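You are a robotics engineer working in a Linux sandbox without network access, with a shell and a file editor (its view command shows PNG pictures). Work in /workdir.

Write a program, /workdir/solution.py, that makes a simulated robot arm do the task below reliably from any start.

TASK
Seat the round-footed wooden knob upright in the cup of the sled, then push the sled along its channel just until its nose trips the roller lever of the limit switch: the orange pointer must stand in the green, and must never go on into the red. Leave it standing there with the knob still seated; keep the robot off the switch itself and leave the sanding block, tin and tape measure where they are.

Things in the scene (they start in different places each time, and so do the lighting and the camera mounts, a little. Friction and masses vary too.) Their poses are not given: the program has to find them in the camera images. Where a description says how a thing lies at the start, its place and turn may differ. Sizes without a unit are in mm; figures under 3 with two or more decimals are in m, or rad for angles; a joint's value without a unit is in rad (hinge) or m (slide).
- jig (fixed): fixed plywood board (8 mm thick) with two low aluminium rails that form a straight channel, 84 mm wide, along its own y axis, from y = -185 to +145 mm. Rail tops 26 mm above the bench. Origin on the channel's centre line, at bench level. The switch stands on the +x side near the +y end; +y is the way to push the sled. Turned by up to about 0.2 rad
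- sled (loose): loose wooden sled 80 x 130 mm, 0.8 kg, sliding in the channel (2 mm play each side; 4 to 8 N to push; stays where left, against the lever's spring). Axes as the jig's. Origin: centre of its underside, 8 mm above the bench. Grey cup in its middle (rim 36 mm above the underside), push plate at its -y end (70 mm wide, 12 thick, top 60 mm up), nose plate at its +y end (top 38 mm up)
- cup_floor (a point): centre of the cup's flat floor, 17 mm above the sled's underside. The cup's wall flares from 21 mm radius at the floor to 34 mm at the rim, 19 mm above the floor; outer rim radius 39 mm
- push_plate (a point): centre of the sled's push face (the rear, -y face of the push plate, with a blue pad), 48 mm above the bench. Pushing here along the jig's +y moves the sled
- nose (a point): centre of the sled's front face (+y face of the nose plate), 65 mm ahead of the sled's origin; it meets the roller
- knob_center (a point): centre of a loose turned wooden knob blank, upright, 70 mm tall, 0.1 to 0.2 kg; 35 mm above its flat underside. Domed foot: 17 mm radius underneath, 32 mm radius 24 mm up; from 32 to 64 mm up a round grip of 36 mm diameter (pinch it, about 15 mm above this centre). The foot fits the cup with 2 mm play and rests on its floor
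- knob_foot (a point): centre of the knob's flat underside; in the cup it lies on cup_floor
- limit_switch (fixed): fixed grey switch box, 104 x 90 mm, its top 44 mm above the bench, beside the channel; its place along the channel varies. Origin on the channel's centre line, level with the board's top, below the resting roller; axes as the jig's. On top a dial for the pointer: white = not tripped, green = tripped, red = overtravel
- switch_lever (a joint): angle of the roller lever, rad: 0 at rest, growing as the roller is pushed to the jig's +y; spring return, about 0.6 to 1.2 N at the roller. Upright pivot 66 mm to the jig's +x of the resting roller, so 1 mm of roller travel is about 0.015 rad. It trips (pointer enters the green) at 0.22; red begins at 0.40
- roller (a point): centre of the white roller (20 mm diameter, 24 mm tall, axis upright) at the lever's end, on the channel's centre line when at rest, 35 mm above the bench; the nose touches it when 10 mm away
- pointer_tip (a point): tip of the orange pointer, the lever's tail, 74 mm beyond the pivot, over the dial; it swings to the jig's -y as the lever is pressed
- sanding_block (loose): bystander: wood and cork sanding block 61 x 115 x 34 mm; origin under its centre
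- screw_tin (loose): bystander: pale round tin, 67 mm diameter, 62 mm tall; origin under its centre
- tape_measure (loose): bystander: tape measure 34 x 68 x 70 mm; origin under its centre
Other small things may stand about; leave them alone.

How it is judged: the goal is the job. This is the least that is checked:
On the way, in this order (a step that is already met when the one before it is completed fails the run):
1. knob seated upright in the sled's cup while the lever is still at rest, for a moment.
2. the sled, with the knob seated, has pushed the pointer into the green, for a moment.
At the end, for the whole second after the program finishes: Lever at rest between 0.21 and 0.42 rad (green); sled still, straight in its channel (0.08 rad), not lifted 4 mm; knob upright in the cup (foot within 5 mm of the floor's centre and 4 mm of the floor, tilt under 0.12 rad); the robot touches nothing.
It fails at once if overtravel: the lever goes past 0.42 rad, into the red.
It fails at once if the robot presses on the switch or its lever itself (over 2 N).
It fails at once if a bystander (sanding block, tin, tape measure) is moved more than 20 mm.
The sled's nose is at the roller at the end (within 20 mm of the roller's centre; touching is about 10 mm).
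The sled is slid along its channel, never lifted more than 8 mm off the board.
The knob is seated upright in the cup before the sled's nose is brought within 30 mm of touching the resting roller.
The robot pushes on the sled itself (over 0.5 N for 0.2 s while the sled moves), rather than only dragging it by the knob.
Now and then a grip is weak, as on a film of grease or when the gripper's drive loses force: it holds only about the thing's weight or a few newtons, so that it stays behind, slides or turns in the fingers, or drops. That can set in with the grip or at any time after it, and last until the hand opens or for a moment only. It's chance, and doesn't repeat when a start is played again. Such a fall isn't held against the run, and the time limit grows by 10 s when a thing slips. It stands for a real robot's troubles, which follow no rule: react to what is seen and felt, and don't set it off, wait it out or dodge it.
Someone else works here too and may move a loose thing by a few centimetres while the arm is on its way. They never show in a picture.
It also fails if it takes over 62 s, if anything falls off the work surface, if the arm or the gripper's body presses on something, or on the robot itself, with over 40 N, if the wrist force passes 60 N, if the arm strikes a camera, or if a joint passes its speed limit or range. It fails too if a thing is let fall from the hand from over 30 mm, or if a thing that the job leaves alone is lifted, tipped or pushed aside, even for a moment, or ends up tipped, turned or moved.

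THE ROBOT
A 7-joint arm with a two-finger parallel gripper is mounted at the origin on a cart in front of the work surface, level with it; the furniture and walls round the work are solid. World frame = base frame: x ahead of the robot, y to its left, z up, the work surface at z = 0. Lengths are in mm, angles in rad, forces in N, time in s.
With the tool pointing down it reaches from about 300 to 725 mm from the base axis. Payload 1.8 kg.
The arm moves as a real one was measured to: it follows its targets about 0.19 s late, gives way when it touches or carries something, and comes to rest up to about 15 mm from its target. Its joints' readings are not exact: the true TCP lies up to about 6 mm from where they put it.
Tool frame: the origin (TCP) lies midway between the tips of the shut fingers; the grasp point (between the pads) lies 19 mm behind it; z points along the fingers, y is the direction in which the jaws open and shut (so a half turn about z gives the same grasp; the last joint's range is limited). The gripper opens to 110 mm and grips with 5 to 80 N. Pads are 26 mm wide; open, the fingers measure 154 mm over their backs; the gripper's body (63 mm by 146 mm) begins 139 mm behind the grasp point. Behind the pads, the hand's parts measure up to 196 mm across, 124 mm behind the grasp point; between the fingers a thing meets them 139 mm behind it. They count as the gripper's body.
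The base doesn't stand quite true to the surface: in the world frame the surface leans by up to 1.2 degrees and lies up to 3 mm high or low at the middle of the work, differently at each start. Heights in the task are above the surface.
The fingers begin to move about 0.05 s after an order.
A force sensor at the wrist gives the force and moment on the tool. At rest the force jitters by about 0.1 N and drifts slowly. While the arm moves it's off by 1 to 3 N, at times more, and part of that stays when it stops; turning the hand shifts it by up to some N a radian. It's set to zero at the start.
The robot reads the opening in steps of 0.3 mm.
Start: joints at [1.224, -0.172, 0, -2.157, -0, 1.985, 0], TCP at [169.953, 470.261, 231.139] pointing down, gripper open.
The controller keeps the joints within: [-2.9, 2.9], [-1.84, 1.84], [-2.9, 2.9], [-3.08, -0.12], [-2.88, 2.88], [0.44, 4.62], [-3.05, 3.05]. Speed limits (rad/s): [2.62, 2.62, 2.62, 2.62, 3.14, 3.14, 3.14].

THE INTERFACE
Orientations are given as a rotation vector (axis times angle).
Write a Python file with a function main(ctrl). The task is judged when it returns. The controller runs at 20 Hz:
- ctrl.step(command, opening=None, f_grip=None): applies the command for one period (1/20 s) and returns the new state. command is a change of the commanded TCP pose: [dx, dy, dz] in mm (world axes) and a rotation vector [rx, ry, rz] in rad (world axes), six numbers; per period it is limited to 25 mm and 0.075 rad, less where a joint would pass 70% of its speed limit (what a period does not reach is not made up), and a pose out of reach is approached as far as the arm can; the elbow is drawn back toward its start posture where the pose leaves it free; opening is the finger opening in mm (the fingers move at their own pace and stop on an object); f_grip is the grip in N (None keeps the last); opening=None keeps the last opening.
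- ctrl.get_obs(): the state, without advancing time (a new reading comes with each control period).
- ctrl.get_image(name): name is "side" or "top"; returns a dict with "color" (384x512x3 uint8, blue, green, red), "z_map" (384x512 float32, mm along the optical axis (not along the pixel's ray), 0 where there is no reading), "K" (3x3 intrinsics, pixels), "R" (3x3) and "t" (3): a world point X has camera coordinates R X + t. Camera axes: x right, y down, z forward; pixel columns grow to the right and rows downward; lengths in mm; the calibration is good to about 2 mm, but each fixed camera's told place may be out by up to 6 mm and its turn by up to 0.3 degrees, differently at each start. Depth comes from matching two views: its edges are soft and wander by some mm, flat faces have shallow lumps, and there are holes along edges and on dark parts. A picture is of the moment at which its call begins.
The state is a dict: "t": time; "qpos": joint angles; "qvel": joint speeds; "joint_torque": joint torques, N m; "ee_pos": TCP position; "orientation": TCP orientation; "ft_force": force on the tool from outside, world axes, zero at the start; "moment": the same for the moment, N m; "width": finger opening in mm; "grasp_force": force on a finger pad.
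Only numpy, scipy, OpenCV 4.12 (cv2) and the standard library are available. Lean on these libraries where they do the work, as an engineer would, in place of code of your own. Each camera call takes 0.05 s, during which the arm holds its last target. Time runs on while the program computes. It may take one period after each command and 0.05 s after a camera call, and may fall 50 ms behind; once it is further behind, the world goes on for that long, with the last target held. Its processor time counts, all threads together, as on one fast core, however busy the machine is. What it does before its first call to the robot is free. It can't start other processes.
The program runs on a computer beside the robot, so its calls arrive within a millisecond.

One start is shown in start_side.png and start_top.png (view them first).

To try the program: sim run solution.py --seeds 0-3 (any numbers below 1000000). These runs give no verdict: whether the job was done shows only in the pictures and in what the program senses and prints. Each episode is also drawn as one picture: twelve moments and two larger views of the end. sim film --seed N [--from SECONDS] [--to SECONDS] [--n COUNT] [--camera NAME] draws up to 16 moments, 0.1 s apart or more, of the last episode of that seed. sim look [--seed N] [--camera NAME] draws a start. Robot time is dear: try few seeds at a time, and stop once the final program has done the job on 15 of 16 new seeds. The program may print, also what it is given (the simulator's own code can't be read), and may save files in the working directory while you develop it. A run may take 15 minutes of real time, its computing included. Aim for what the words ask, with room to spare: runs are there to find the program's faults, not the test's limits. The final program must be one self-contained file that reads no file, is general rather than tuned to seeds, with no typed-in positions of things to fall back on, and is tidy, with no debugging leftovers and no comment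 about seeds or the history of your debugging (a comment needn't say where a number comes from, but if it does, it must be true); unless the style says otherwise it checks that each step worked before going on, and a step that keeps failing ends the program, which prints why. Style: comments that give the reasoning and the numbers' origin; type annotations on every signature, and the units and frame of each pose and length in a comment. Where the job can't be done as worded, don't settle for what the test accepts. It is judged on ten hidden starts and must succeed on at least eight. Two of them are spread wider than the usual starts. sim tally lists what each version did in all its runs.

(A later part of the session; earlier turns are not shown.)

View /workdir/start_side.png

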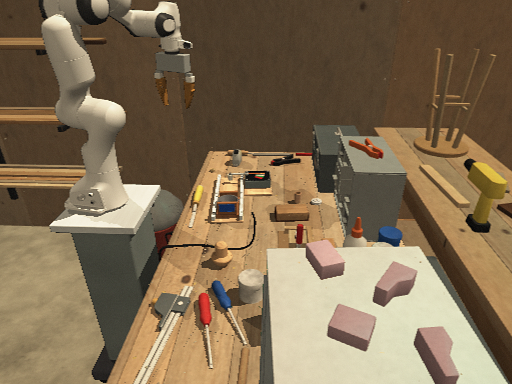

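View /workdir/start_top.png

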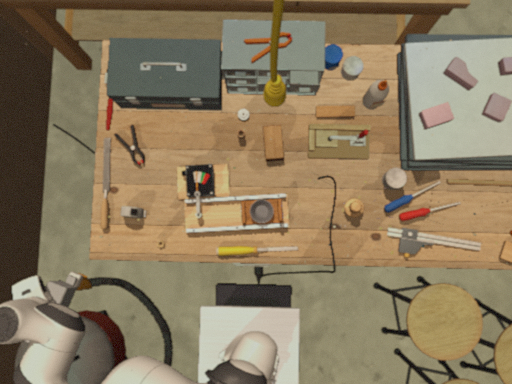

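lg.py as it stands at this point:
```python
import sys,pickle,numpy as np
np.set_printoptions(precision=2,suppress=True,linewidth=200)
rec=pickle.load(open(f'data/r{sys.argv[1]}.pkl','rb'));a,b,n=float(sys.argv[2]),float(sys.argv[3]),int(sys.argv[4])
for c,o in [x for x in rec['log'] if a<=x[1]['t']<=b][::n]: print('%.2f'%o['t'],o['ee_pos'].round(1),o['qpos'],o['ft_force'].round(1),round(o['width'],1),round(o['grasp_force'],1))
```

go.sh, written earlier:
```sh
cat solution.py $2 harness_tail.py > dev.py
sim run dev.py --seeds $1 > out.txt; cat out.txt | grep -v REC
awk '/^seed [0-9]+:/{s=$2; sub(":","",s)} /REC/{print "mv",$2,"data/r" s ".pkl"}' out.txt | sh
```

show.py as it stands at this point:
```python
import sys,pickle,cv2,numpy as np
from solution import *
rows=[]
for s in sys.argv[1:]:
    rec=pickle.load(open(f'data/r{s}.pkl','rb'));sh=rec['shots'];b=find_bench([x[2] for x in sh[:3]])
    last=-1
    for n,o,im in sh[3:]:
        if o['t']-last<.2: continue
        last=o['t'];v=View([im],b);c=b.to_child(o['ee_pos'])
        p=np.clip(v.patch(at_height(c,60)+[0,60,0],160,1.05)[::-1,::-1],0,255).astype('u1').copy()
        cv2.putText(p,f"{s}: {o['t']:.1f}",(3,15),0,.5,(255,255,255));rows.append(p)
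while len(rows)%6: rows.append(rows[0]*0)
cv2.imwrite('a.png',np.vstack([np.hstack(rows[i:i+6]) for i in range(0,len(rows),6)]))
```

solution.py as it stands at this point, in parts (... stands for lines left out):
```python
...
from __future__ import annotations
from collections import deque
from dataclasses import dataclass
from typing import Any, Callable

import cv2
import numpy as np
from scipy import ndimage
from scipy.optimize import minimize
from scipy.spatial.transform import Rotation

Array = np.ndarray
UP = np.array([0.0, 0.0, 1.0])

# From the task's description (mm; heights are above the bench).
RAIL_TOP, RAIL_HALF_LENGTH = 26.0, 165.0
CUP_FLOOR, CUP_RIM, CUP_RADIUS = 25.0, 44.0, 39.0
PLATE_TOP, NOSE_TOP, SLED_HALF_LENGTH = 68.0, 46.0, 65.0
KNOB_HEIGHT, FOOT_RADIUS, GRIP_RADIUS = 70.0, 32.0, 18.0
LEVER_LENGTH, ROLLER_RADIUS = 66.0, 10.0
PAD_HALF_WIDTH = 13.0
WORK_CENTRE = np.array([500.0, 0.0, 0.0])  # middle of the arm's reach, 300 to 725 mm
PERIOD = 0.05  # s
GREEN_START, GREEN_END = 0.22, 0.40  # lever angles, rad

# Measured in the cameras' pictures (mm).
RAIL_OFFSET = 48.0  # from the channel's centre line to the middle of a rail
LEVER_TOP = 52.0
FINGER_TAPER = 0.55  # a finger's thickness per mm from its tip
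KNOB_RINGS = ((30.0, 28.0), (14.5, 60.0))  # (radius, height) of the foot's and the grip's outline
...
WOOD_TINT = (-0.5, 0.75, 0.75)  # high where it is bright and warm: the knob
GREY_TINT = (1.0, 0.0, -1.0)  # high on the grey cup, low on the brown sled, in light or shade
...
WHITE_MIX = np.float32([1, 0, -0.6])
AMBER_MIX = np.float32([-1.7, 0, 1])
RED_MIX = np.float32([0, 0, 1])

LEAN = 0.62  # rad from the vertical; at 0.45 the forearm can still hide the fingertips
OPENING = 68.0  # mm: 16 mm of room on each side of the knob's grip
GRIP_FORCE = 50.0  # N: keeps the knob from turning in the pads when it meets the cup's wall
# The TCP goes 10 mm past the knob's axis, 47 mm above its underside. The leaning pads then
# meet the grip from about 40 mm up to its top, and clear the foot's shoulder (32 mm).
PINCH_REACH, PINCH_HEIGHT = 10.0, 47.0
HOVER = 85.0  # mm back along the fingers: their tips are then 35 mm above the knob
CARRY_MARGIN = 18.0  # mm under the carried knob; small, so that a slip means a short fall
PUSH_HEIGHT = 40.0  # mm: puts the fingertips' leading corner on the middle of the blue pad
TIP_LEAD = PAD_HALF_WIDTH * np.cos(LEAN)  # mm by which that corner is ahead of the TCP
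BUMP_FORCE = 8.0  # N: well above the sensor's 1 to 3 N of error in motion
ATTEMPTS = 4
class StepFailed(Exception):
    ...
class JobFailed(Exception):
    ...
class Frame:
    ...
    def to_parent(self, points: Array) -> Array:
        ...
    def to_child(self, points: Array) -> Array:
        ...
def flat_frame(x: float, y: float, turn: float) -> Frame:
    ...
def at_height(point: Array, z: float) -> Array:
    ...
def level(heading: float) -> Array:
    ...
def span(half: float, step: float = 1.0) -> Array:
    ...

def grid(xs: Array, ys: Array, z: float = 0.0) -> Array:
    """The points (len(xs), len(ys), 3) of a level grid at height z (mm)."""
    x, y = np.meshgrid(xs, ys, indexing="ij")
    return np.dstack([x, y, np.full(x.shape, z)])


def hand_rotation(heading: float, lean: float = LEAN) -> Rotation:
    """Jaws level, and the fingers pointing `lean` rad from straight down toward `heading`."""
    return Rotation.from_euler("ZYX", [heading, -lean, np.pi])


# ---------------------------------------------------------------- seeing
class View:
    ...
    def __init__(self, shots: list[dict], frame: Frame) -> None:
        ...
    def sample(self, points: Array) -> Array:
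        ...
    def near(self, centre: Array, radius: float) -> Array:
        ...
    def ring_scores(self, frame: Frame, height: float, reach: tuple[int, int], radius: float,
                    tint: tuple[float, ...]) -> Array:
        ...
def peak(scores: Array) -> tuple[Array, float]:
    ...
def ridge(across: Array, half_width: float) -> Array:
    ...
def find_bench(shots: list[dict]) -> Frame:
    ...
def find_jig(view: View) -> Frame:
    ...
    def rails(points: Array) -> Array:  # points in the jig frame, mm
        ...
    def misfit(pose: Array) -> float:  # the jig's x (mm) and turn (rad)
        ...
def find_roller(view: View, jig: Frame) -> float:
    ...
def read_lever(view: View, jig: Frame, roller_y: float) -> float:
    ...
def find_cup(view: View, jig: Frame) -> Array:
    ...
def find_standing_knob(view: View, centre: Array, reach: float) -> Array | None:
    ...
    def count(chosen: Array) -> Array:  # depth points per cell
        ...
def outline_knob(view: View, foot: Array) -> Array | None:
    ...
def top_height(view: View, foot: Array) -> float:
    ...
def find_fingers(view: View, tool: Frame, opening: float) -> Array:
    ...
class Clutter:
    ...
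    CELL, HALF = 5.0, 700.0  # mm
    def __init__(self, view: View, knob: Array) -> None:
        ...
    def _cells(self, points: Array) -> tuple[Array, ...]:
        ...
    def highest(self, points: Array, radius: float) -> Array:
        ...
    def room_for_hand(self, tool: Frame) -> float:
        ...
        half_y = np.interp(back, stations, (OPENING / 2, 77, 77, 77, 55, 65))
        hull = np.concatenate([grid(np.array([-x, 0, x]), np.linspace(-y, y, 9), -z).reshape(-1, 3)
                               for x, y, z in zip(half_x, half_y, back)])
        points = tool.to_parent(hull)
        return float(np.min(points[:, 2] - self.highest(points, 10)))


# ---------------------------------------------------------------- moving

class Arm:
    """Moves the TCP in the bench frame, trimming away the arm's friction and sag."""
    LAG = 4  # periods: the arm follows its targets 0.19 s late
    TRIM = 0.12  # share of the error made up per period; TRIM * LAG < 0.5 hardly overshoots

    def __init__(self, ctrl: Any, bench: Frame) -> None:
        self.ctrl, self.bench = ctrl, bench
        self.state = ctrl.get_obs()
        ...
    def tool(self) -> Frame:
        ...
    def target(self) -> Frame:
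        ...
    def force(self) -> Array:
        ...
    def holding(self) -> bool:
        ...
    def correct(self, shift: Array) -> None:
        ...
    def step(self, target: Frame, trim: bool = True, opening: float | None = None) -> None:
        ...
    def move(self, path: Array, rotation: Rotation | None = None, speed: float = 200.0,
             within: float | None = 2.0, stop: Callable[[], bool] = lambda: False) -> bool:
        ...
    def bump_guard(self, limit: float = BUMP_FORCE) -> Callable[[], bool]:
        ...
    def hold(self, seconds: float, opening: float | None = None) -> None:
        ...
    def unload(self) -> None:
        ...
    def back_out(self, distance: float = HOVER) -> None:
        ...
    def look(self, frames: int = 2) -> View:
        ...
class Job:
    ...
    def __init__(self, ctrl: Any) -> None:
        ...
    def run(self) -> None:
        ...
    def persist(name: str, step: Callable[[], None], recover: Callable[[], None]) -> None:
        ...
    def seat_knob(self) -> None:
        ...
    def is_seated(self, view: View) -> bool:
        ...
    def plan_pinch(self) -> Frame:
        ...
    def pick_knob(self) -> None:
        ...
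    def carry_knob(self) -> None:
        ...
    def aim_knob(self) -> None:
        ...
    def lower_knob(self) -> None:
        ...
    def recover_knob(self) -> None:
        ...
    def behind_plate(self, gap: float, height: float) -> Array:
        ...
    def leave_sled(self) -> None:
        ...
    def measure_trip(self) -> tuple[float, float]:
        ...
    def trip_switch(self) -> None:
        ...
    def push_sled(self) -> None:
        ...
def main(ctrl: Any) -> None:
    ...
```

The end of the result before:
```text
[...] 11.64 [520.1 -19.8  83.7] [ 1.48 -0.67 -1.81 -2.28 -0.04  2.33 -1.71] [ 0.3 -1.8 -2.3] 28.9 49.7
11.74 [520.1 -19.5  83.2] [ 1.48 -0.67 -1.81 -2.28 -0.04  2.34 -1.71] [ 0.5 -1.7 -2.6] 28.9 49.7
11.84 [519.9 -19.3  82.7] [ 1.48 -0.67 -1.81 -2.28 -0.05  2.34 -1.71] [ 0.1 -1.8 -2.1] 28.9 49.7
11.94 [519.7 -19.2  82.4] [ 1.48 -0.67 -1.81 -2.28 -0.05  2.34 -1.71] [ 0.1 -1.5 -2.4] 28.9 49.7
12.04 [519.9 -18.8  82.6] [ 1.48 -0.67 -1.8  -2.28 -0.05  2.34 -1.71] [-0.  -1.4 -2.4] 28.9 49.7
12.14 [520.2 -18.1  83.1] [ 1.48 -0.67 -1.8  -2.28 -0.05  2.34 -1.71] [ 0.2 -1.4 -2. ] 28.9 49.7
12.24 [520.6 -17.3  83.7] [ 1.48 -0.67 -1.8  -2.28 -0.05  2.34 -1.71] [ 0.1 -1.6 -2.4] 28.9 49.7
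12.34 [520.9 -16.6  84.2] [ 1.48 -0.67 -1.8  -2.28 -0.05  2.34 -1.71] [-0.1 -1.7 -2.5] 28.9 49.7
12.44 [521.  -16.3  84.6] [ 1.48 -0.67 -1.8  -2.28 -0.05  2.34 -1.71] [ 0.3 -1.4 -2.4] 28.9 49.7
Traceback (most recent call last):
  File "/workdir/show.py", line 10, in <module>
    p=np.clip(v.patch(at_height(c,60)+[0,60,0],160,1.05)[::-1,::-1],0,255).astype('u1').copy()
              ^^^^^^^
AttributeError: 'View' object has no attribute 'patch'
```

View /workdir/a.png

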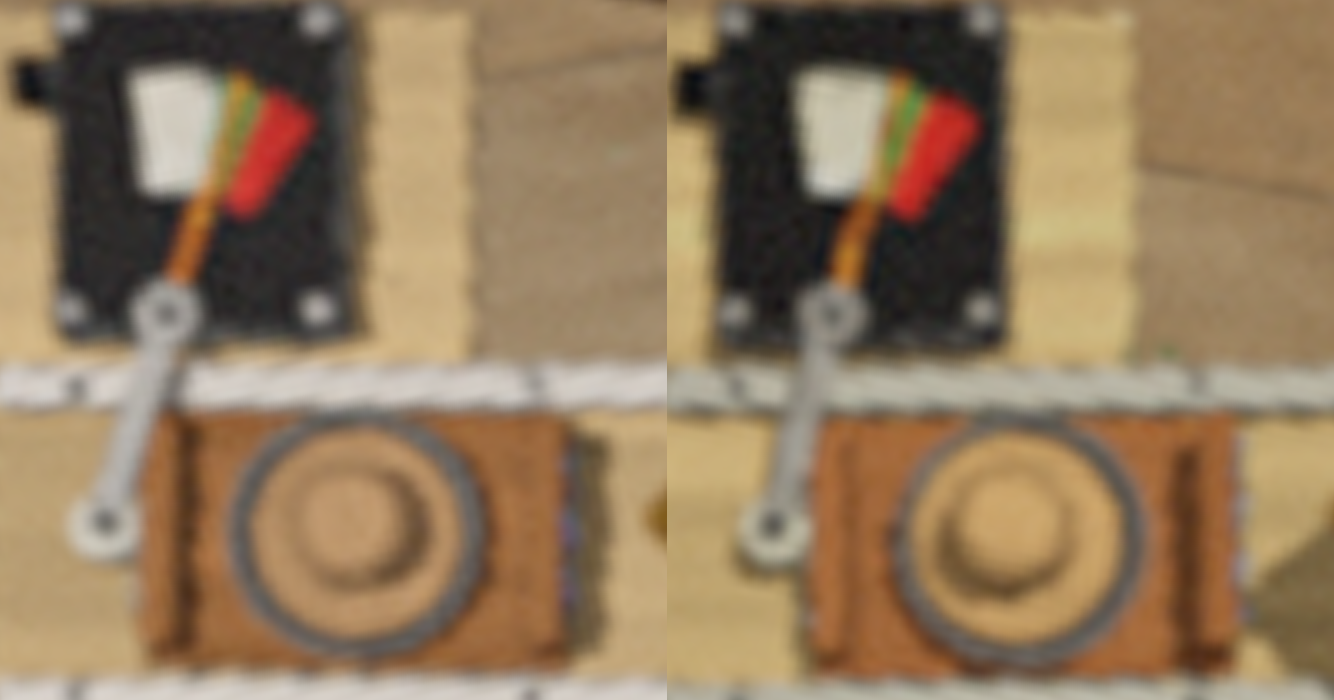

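```bash
cd /workdir; cat > show.py <<'E'
import sys,pickle,cv2,numpy as np
from solution import *
rows=[];N=int(sys.argv[1]);half=float(sys.argv[2])
for s in sys.argv[3:]:
    rec=pickle.load(open(f'data/r{s}.pkl','rb'));sh=rec['shots'];b=find_bench([x[2] for x in sh[:3]])
    last=-1;k=0
    for n,o,im in sh[3:]:
        if o['t']-last<.3 or k>=N: continue
        k+=1;last=o['t'];v=View([im],b);c=b.to_child(o['ee_pos'])
        p=np.clip(v.sample(c+grid(span(half,half/150),span(half,half/150)))[::-1,::-1],0,255).astype('u1').copy()
        cv2.putText(p,f"{s}: {o['t']:.1f}",(3,15),0,.5,(255,255,255));rows.append(p)
while len(rows)%6: rows.append(rows[0]*0)
cv2.imwrite('a.png',np.vstack([np.hstack(rows[i:i+6]) for i in range(0,len(rows),6)]))
E
python3 show.py 6 80 6 11 7 10; sim film --seed 11 --from 8.2 --to 9.3 --n 6 --camera side; python3 lg.py 11 8.7 9 1; sim tally
```

View /workdir/a.png

```text
picture: /workdir/pics/part_0_11.png
8.74 [ 442.3 -193.7   79.3] [ 1.   -0.68 -1.74 -2.34 -0.09  2.29 -1.77] [-1.5 -1.  -4. ] 32.4 49.9
8.79 [ 446.  -184.8   84.6] [ 1.01 -0.68 -1.73 -2.34 -0.09  2.28 -1.77] [-0.7 -2.8 -2.4] 32.4 49.9
8.84 [ 449.9 -175.8   91.3] [ 1.01 -0.68 -1.7  -2.34 -0.09  2.27 -1.76] [-1.7 -2.2 -1.4] 32.1 17.3
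8.89 [ 453.6 -166.7   99. ] [ 1.01 -0.68 -1.68 -2.34 -0.09  2.26 -1.75] [-0.6 -1.6 -2. ] 29.2 50.2
8.94 [ 457.  -157.9  107.2] [ 1.01 -0.68 -1.65 -2.34 -0.08  2.25 -1.74] [-1.6 -2.1 -2.4] 28.9 49.7
8.99 [ 460.2 -149.6  115.9] [ 1.01 -0.67 -1.63 -2.33 -0.07  2.23 -1.74] [-0.1 -1.9 -2.3] 28.9 49.7
version 1, cap.py: 4 runs, on seeds 0-3; peak wrist force 0 N, highest fall 0 mm, largest shift of a thing to be left alone 0 mm
version 2, cap.py: 8 runs, on seeds 4-11; peak wrist force 0 N, highest fall 0 mm, largest shift of a thing to be left alone 0 mm
version 3, ex.py: 1 runs, on seeds 0; peak wrist force 1 N, highest fall 0 mm, largest shift of a thing to be left alone 0 mm
version 4, dev.py: 2 runs, on seeds 0-1; peak wrist force 8 N, highest fall 0 mm, largest shift of a thing to be left alone 0 mm
version 5, dev.py: 4 runs, on seeds 2-5; peak wrist force 11 N, highest fall 0 mm, largest shift of a thing to be left alone 0 mm
version 6, dev.py: 8 runs, on seeds 5-12; peak wrist force 9 N, highest fall 0 mm, largest shift of a thing to be left alone 0 mm
The program as it stands hasn't run.
```

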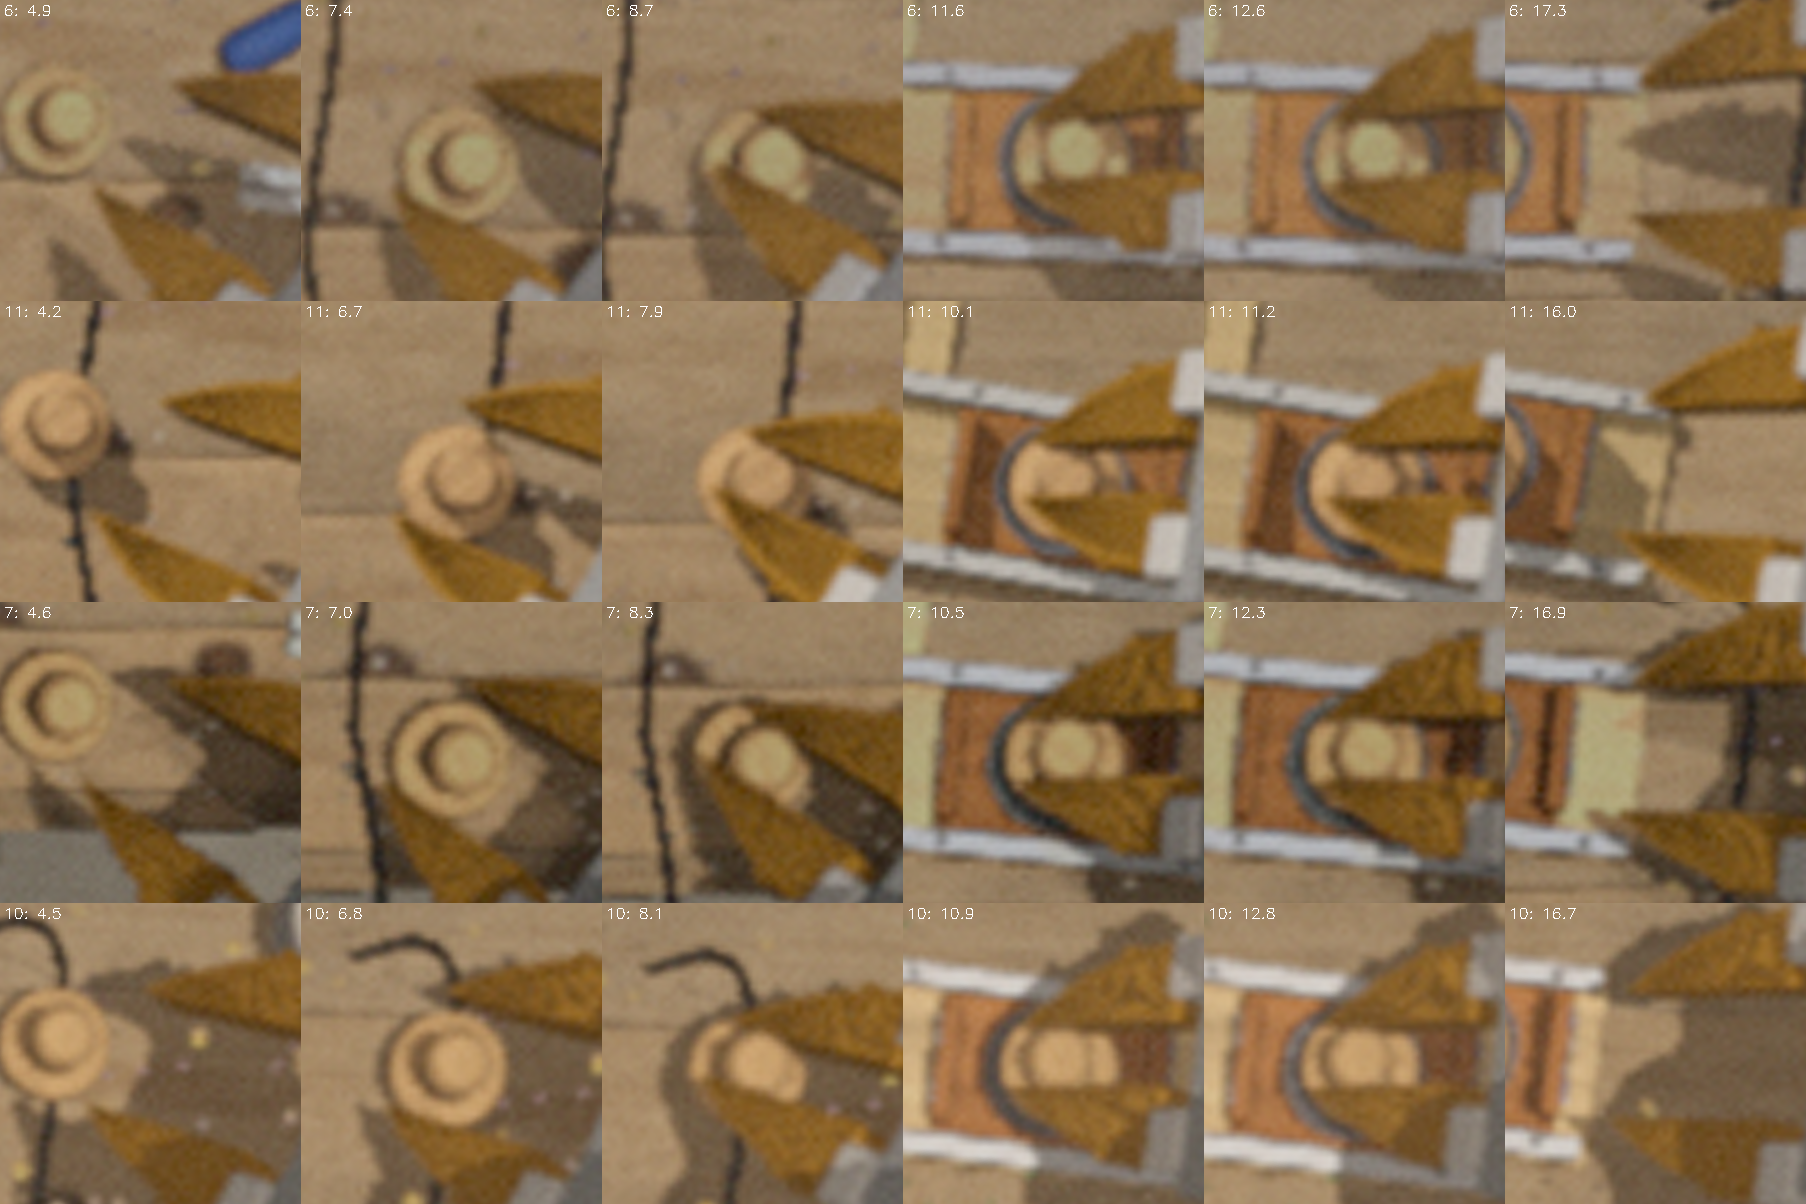

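```bash
cd /workdir; cat > p_pinch.py <<'E'
def main(ctrl):
    np.set_printoptions(precision=1, suppress=True)
    j=Job(ctrl);arm=j.arm;arm.hold(PERIOD,OPENING)
    arm.move(np.array([440.0, 100.0, 220.0]), hand_rotation(np.pi / 2), 330, within=None)
    p=j.plan_pinch();arm.move(p.to_parent(-HOVER*UP),p.rotation,280)
    arm.correct(find_fingers(arm.look(),arm.tool,68))
    d=(p.origin-j.knob)*[1,1,0]/PINCH_REACH
    for r,h in [(10,70),(10,65),(10,60),(10,55),(10,50),(10,45),(10,41),(10,37),(4,45),(4,55),(16,45),(16,55),(22,45)]:
        arm.move(j.knob+r*d+h*UP,speed=60,within=1);f=arm.force;arm.hold(.5,0)
        q=arm.tool.origin-j.knob
        print('PINCH',round(q@d,1),round(q[2],1),round(arm.state['width'],1),arm.force-f);arm.hold(.3,OPENING)
        k=outline_knob(arm.look(),j.knob)
        if k is not None: j.knob=k
    arm.back_out()
E
sh go.sh 11 p_pinch.py | grep -E "seed|peaks|PINCH|outl|fing"
```

```text
seed 11: ran (31.67 s, 0.62 s of it while the program computed)
  peaks (forces smoothed over 0.04 s; joint_speed as a share of its limit): {'wrist_N': 10.2, 'joint_speed': 0.56}
       outline [-2.6 -0.4  0. ] 0.58 top 68.7
       fingers [-9.4  1.8  0. ] 0.95
    PINCH 8.5 73.6 0.6 [-0.  -0.3  0.3]
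       outline [ 0.6 -0.4  0. ] 0.47 top 70.2
    PINCH 10.9 64.3 25.7 [0.3 0.1 0.9]
       outline [-0.6  0.4  0. ] 0.57 top 69.8
    PINCH 10.6 59.9 29.2 [-0.1 -0.   0.6]
       outline [-0.4  0.4  0. ] 0.57 top 69.2
    PINCH 10.1 55.0 31.0 [-0.1 -0.3  0.9]
       outline [-0.6  0.4  0. ] 0.56 top 68.6
    PINCH 10.2 49.8 31.8 [-0.1 -0.2  0.4]
       outline [-1.2  0.4  0. ] 0.55 top 69.3
    PINCH 10.2 44.5 32.4 [-0.1 -1.   1.7]
       outline [-1.8  0.8  0. ] 0.55 top 70.5
    PINCH 10.2 40.6 32.7 [-0.7 -0.2  2. ]
       outline [-2.2  1.4  0. ] 0.56 top 67.2
    PINCH 10.3 36.5 32.7 [-0.4  0.2  3.4]
       outline [-2.4  1.4  0. ] 0.57 top 70.4
    PINCH 5.0 45.4 32.4 [ 0.  -0.2 -1.1]
       outline [-1.   0.4  0. ] 0.57 top 67.7
    PINCH 3.6 55.4 31.2 [ 0.5 -0.2 -0.6]
       outline [-1.2  0.6  0. ] 0.57 top 66.5
    PINCH 16.0 44.4 31.5 [-0.1  0.1  0.5]
       outline [-0.6  0.6  0. ] 0.54 top 69.4
    PINCH 15.5 55.0 28.6 [ 0.4  0.3 -1. ]
       outline [-0.6  0.6  0. ] 0.56 top 69.7
    PINCH 21.6 44.8 29.5 [-0.2 -0.   0.7]
       outline [-0.6  0.4  0. ] 0.54 top 69.4
seed 11 drawn, picture: /workdir/pics/film_28_11.png
```

```bash
cd /workdir; python3 - <<'E'
s=open('solution.py').read()
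s=s.replace('''# The TCP goes 10 mm past the knob's axis, 47 mm above its underside. The leaning pads then
# meet the grip from about 40 mm up to its top, and clear the foot's shoulder (32 mm).
PINCH_REACH, PINCH_HEIGHT = 10.0, 47.0''','''# The TCP goes 7 mm past the knob's axis, 43 mm above its underside. The leaning pads then
# meet the grip from about 36 mm up to its top, and just clear the foot's shoulder (32 mm).
PINCH_REACH, PINCH_HEIGHT = 7.0, 43.0''')
open('solution.py','w').write(s)
E
cat > p_drop.py <<'E'
_carry=Job.carry_knob
def _c(self):
    arm=self.arm
    if getattr(self,'dropped',0): return _carry(self)
    self.dropped=1
    D=[8,30,50,70,95,120,150,60][int(abs(self.knob[0])//7+abs(self.roller_y)//9)%8];_s=arm.step
    def step(target,trim=True,opening=None):
        d=np.linalg.norm((arm.tool.to_parent(self.held)-self.cup)[:2])
        if d<D and not getattr(self,'op',0):
            self.op=1;print('DROP at',D,arm.state['t'],arm.tool.to_parent(self.held));_s(target,trim,45);opening=45
            for _ in range(2): _s(target,trim,45)
            opening=0
        _s(target,trim,opening)
    arm.step=step
    try:
        _carry(self);arm.hold(.3)
        raise StepFailed('dropped')
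    finally: arm.step=_s
Job.carry_knob=_c
E
cat > p_drop1.py <<'E'
exec(open('p_drop.py').read())
_r=Job.recover_knob
def _rr(self):
    _r(self);raise JobFailed('test over %s'%self.knob)
Job.recover_knob=_rr
E
sh go.sh 2-9 p_drop1.py | grep -E "^seed.*ran|peaks|DROP|stopped|seating|seated"
cat > show2.py <<'E'
import sys,pickle,cv2,numpy as np
from solution import *
rows=[]
for s in sys.argv[1:]:
    sh=pickle.load(open(f'data/r{s}.pkl','rb'))['shots'];b=find_bench([x[2] for x in sh[:3]])
    v=View([x[2] for x in sh[-4:]],b)
    p=np.clip(v.sample(np.array([500,-90,30.])+grid(span(230,1.3),span(390,1.3)))[::-1,::-1],0,255).astype('u1').copy()
    cv2.putText(p,f"{s}",(3,15),0,.5,(255,255,255));rows.append(p)
while len(rows)%3: rows.append(rows[0]*0)
cv2.imwrite('a.png',np.vstack([np.hstack(rows[i:i+3]) for i in range(0,len(rows),3)]))
E
python3 show2.py 2 3 4 5 6 7 8 9; for s in 2 3 4 5 6 7 8 9; do cp data/r$s.pkl data/d$s.pkl; done
```

View /workdir/a.png

```text
seed 2: ran (14.94 s, 0.89 s of it while the program computed)
  peaks (forces smoothed over 0.04 s; joint_speed as a share of its limit): {'wrist_N': 3.13, 'joint_speed': 0.57}; upsets: ['knob was moved 19 mm at 3.2 s']
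    DROP at 95 10.75 [474.1 -88.9  88.9]
    seating the knob: the knob was dropped
       seated? [-2.6 -1.6  0. ] 0.39 [ -8.4 -12.4   0. ] 0.36 79.10330514656982
    stopped: the knob is not standing
seed 3: ran (15.55 s, 1.1 s of it while the program computed)
  peaks (forces smoothed over 0.04 s; joint_speed as a share of its limit): {'wrist_N': 3.19, 'joint_speed': 0.65}; upsets: ['knob was moved 25 mm at 3.0 s']
    DROP at 120 11.0833 [ 499.4 -197.    94.2]
    seating the knob: the knob was dropped
       seated? [-10.4  12.4   0. ] 0.02 [ 3.2 -2.4  0. ] 0.35 26.001249746527037
    stopped: the knob is not standing
seed 4: ran (14.32 s, 0.82 s of it while the program computed)
  peaks (forces smoothed over 0.04 s; joint_speed as a share of its limit): {'wrist_N': 3.39, 'joint_speed': 0.57}
    DROP at 120 10.0167 [487.2 -34.1  91.6]
    seating the knob: the knob was dropped
       seated? [-9.4 12.4  0. ] -0.01 [-8.6  4.6  0. ] 0.35 26.0614758840577
    stopped: the knob is not standing
seed 5: ran (14.35 s, 1.05 s of it while the program computed)
  peaks (forces smoothed over 0.04 s; joint_speed as a share of its limit): {'wrist_N': 2.88, 'joint_speed': 0.57}
    DROP at 60 10.2167 [449.  -85.2  93.6]
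    seating the knob: the knob was dropped
       seated? [7.6 2.2 0. ] 0.27 [-10.6  -0.4   0. ] 0.5 78.95032164813881
    stopped: the knob is not standing
seed 6: ran (14.46 s, 0.71 s of it while the program computed)
  peaks (forces smoothed over 0.04 s; joint_speed as a share of its limit): {'wrist_N': 3.06, 'joint_speed': 0.63}
    DROP at 70 10.25 [ 473.7 -145.3   90.1]
    seating the knob: the knob was dropped
       seated? [ 0.2 -1.6  0. ] 0.43 [ 0.8 12.4  0. ] 0.4 81.18233747302952
    stopped: the knob is not standing
seed 7: ran (14.02 s, 0.68 s of it while the program computed)
  peaks (forces smoothed over 0.04 s; joint_speed as a share of its limit): {'wrist_N': 2.97, 'joint_speed': 0.65}
    DROP at 50 9.85 [ 466.8 -135.8   88.8]
    seating the knob: the knob was dropped
       seated? [8.  2.6 0. ] 0.31 [-10.6   1.8   0. ] 0.48 82.17097973516525
    stopped: the knob is not standing
seed 8: ran (15.86 s, 0.66 s of it while the program computed)
  peaks (forces smoothed over 0.04 s; joint_speed as a share of its limit): {'wrist_N': 3.21, 'joint_speed': 0.74}; upsets: ['knob was moved 16 mm at 2.9 s']
    DROP at 8 11.0333 [571.8 -35.7  91.7]
    seating the knob: the knob was dropped
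       seated? [-1.8 -2.2  0. ] 0.44 [-12.4  12.4   0. ] 0.36 73.62442666677975
    stopped: the knob is not standing
seed 9: ran (15.6 s, 0.55 s of it while the program computed)
  peaks (forces smoothed over 0.04 s; joint_speed as a share of its limit): {'wrist_N': 3.28, 'joint_speed': 0.69}; upsets: ['knob was moved 22 mm at 3.3 s']
    DROP at 50 11.1833 [475.5 -95.9  87.7]
    seating the knob: the knob was dropped
       seated? [0.4 5.4 0. ] 0.42 [-12.4  -4.6   0. ] 0.4 76.9918130870094
    stopped: the knob is not standing
```

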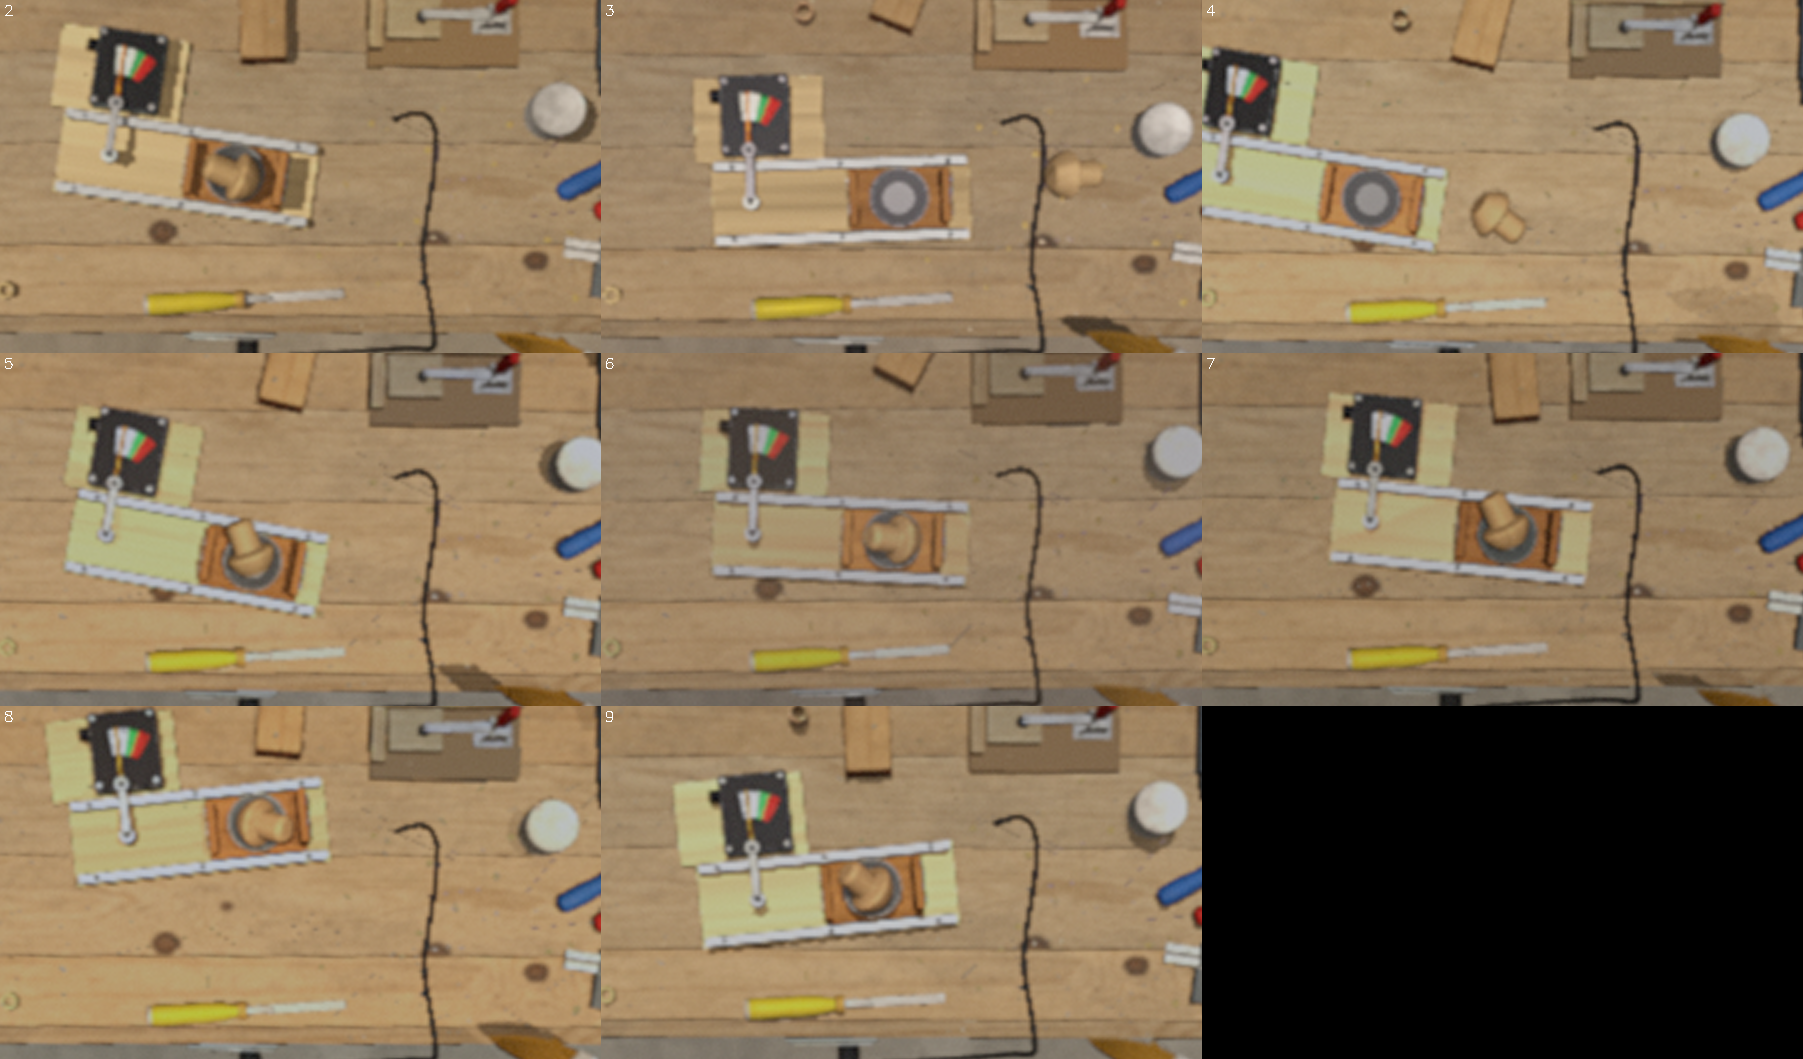

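```bash
cd /workdir; python3 - <<'E'
s=open('solution.py').read()
def rep(a,b):
    global s
    assert s.count(a)==1,a
    s=s.replace(a,b)
rep('''

# ---------------------------------------------------------------- moving
''','''

def find_fallen_knob(view: View, clutter: Clutter) -> tuple[Array, float, float]:
    """A knob in any posture: its underside (mm), its tilt, and the heading of its top (rad)."""
    # It is the densest patch of wood that stands well above what was there at the start.
    z = view.points[:, 2]
    raised = view.points[view.wooden & (z > 40) & (z < 125)]
    raised = raised[raised[:, 2] > clutter.highest(raised, 5) + 15]
    crowds = KDTree(raised[:, :2]).query_ball_point(raised[:, :2], 20, return_length=True)
    if crowds.max(initial=0) < 50:  # the foot alone covers about 130 pixels within 20 mm
        raise JobFailed("the knob is not to be seen")
    spot = raised[crowds.argmax()]

    cell, half = 3.0, 66.0
    points = view.points[view.near(spot, half - 4) & (z < 125)]
    cells = ((points[:, :2] - spot[:2] + half) / cell).T
    plan = at_height(spot, 0) + grid(span(half, cell), span(half, cell))
    ground = clutter.highest(plan, 0)
    zs = np.arange(0.0, 125.0, cell, dtype=np.float32)

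    def misfit(pose: Array) -> float:
        """Of the model's heights to those seen. Pose: knob's centre (mm), tilt, heading (rad)."""
        axis = knob_axis(*pose[3:]).astype(np.float32)
        flat, rise = (plan[..., :2] - pose[:2]).astype(np.float32), zs - np.float32(pose[2])
        along = (flat @ axis[:2])[..., None] + rise * axis[2]
        radial = np.sqrt(np.maximum((flat ** 2).sum(axis=2)[..., None] + rise ** 2 - along ** 2, 0))
        outline = np.interp(along + KNOB_HEIGHT / 2, *KNOB_PROFILE)
        solid = np.clip((outline - radial) / cell + 0.5, 0, 1)
        heights = np.maximum.accumulate(solid[..., ::-1], axis=2).sum(axis=2) * cell - cell / 2
        blurred = ndimage.gaussian_filter(np.maximum(heights, ground), 1.5)  # the depth's soft edges
        errors = ndimage.map_coordinates(blurred, cells, order=1) - points[:, 2]
        return float(np.mean(np.log1p((errors / 8) ** 2)))

    centre = at_height(spot, top_height(view, spot) - FOOT_RADIUS + 4)
    guesses = [np.array([*(centre + 8 * knob_axis(tilt, heading)), tilt, heading])
               for tilt in (0.7, 1.3, 1.9) for heading in np.linspace(-np.pi, np.pi, 10, endpoint=False)]
    steps = np.vstack([np.zeros(5), np.diag([6, 6, 6, 0.3, 0.3])])
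    fit = min((minimize(misfit, guess, method="Nelder-Mead",
                        options={"initial_simplex": guess + steps, "maxfev": 120})
               for guess in sorted(guesses, key=misfit)[:2]), key=lambda result: result.fun)
    axis = knob_axis(*fit.x[3:])
    print("   fallen", crowds.max(), fit.x[:3], np.degrees(fit.x[3:]), fit.fun)
    return (fit.x[:3] - KNOB_HEIGHT / 2 * axis, float(np.arccos(axis[2])),
            float(np.arctan2(axis[1], axis[0])))


# ---------------------------------------------------------------- moving
''')
rep('''def hand_rotation(''','''def knob_axis(tilt: float, heading: float) -> Array:
    """The unit vector that is tipped `tilt` rad from straight up toward `heading`."""
    return np.cos(tilt) * UP + np.sin(tilt) * level(heading)


def hand_rotation(''')
rep('from scipy.spatial.transform','from scipy.spatial import KDTree\nfrom scipy.spatial.transform')
rep('''LEVER_LENGTH, ROLLER''','''# Heights along the knob's axis and its radii there; a negative radius means beyond its ends.
KNOB_PROFILE = ((-2, 0, 8, 16, 24, 32, 64, 70, 72), (-9, 17, 26, 30, 32, 18, 18, 13, -9))
LEVER_LENGTH, ROLLER''')
open('solution.py','w').write(s)
E
cat > t3.py <<'E'
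from solution import *
import pickle,time,sys
np.set_printoptions(precision=1,suppress=True)
ims=[]
for s in range(2,10):
    sh=[x[2] for x in pickle.load(open(f'data/d{s}.pkl','rb'))['shots']];b=find_bench(sh[:3]);v0=View(sh[:3],b)
    cl=Clutter(v0,find_standing_knob(v0,WORK_CENTRE,520));v=View(sh[-4:],b);t=time.time()
    f,tilt,h=find_fallen_knob(v,cl);a=knob_axis(tilt,h);print(s,'ball',f+27*a,'cup',find_cup(v,find_jig(v0)),time.time()-t)
    c=f+35*a;im=np.clip(v.sample(c+grid(span(70,.32),span(70,.32))),0,255).astype('u1').copy()
    e1=np.cross(a,UP);e1/=np.linalg.norm(e1);e2=np.cross(a,e1)
    for z,r in((0,17),(24,32),(32,18),(64,18),(70,13)):
        for th in np.arange(0,6.28,.2):
            p=f+z*a+r*(np.cos(th)*e1+np.sin(th)*e2);p=v.eye+(p-v.eye)*(c[2]-v.eye[2])/(p[2]-v.eye[2]);u=(p-c)/.32+218
            cv2.circle(im,(int(u[1]),int(u[0])),1,(255,0,0),-1)
    ims.append(im[::-1,::-1])
cv2.imwrite('a.png',np.vstack([np.hstack(ims[:4]),np.hstack(ims[4:])]))
E
python3 t3.py | grep -E "fallen|ball"
```

View /workdir/a.png

```text
   fallen 133 [503.3   0.3  58.9] [70.4 70.1] 0.252139268262085
2 ball [500.7  -6.8  56.2] cup [502.1  -5.6  25. ] 0.7873709201812744
   fallen 128 [ 504.2 -298.3   21.9] [142.2  51.7] 0.2804223587678439
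3 ball [ 501.1 -302.1   28.2] cup [471.2 -86.6  25. ] 0.8013448715209961
   fallen 129 [446.2 -88.1  25.7] [ 114.7 -125.1] 0.14820203774678065
4 ball [450.4 -82.2  29. ] cup [469.8  78.2  25. ] 0.7626714706420898
   fallen 131 [477.5 -20.7  52.4] [72.  18.1] 0.29784724388286
5 ball [470.3 -23.1  49.9] cup [457.6 -27.3  25. ] 0.7239806652069092
   fallen 137 [484.6 -77.   59.8] [49.  84.1] 0.24826787492065755
6 ball [484.  -83.   54.5] cup [485.6 -78.3  25. ] 0.7421550750732422
   fallen 141 [509.7 -88.6  60. ] [73.9 24.1] 0.23770011006308062
7 ball [502.7 -91.7  57.8] cup [492.9 -95.6  25. ] 0.7745623588562012
   fallen 138 [573.3 -43.3  58.3] [  52.1 -109.9] 0.22184817565668144
8 ball [575.4 -37.4  53.4] cup [575.5 -34.3  25. ] 0.7593371868133545
   fallen 137 [496.4 -40.5  62.5] [54.9 52.8] 0.23689394288007284
9 ball [492.4 -45.7  57.9] cup [490.4 -53.2  25. ] 0.7872681617736816
```

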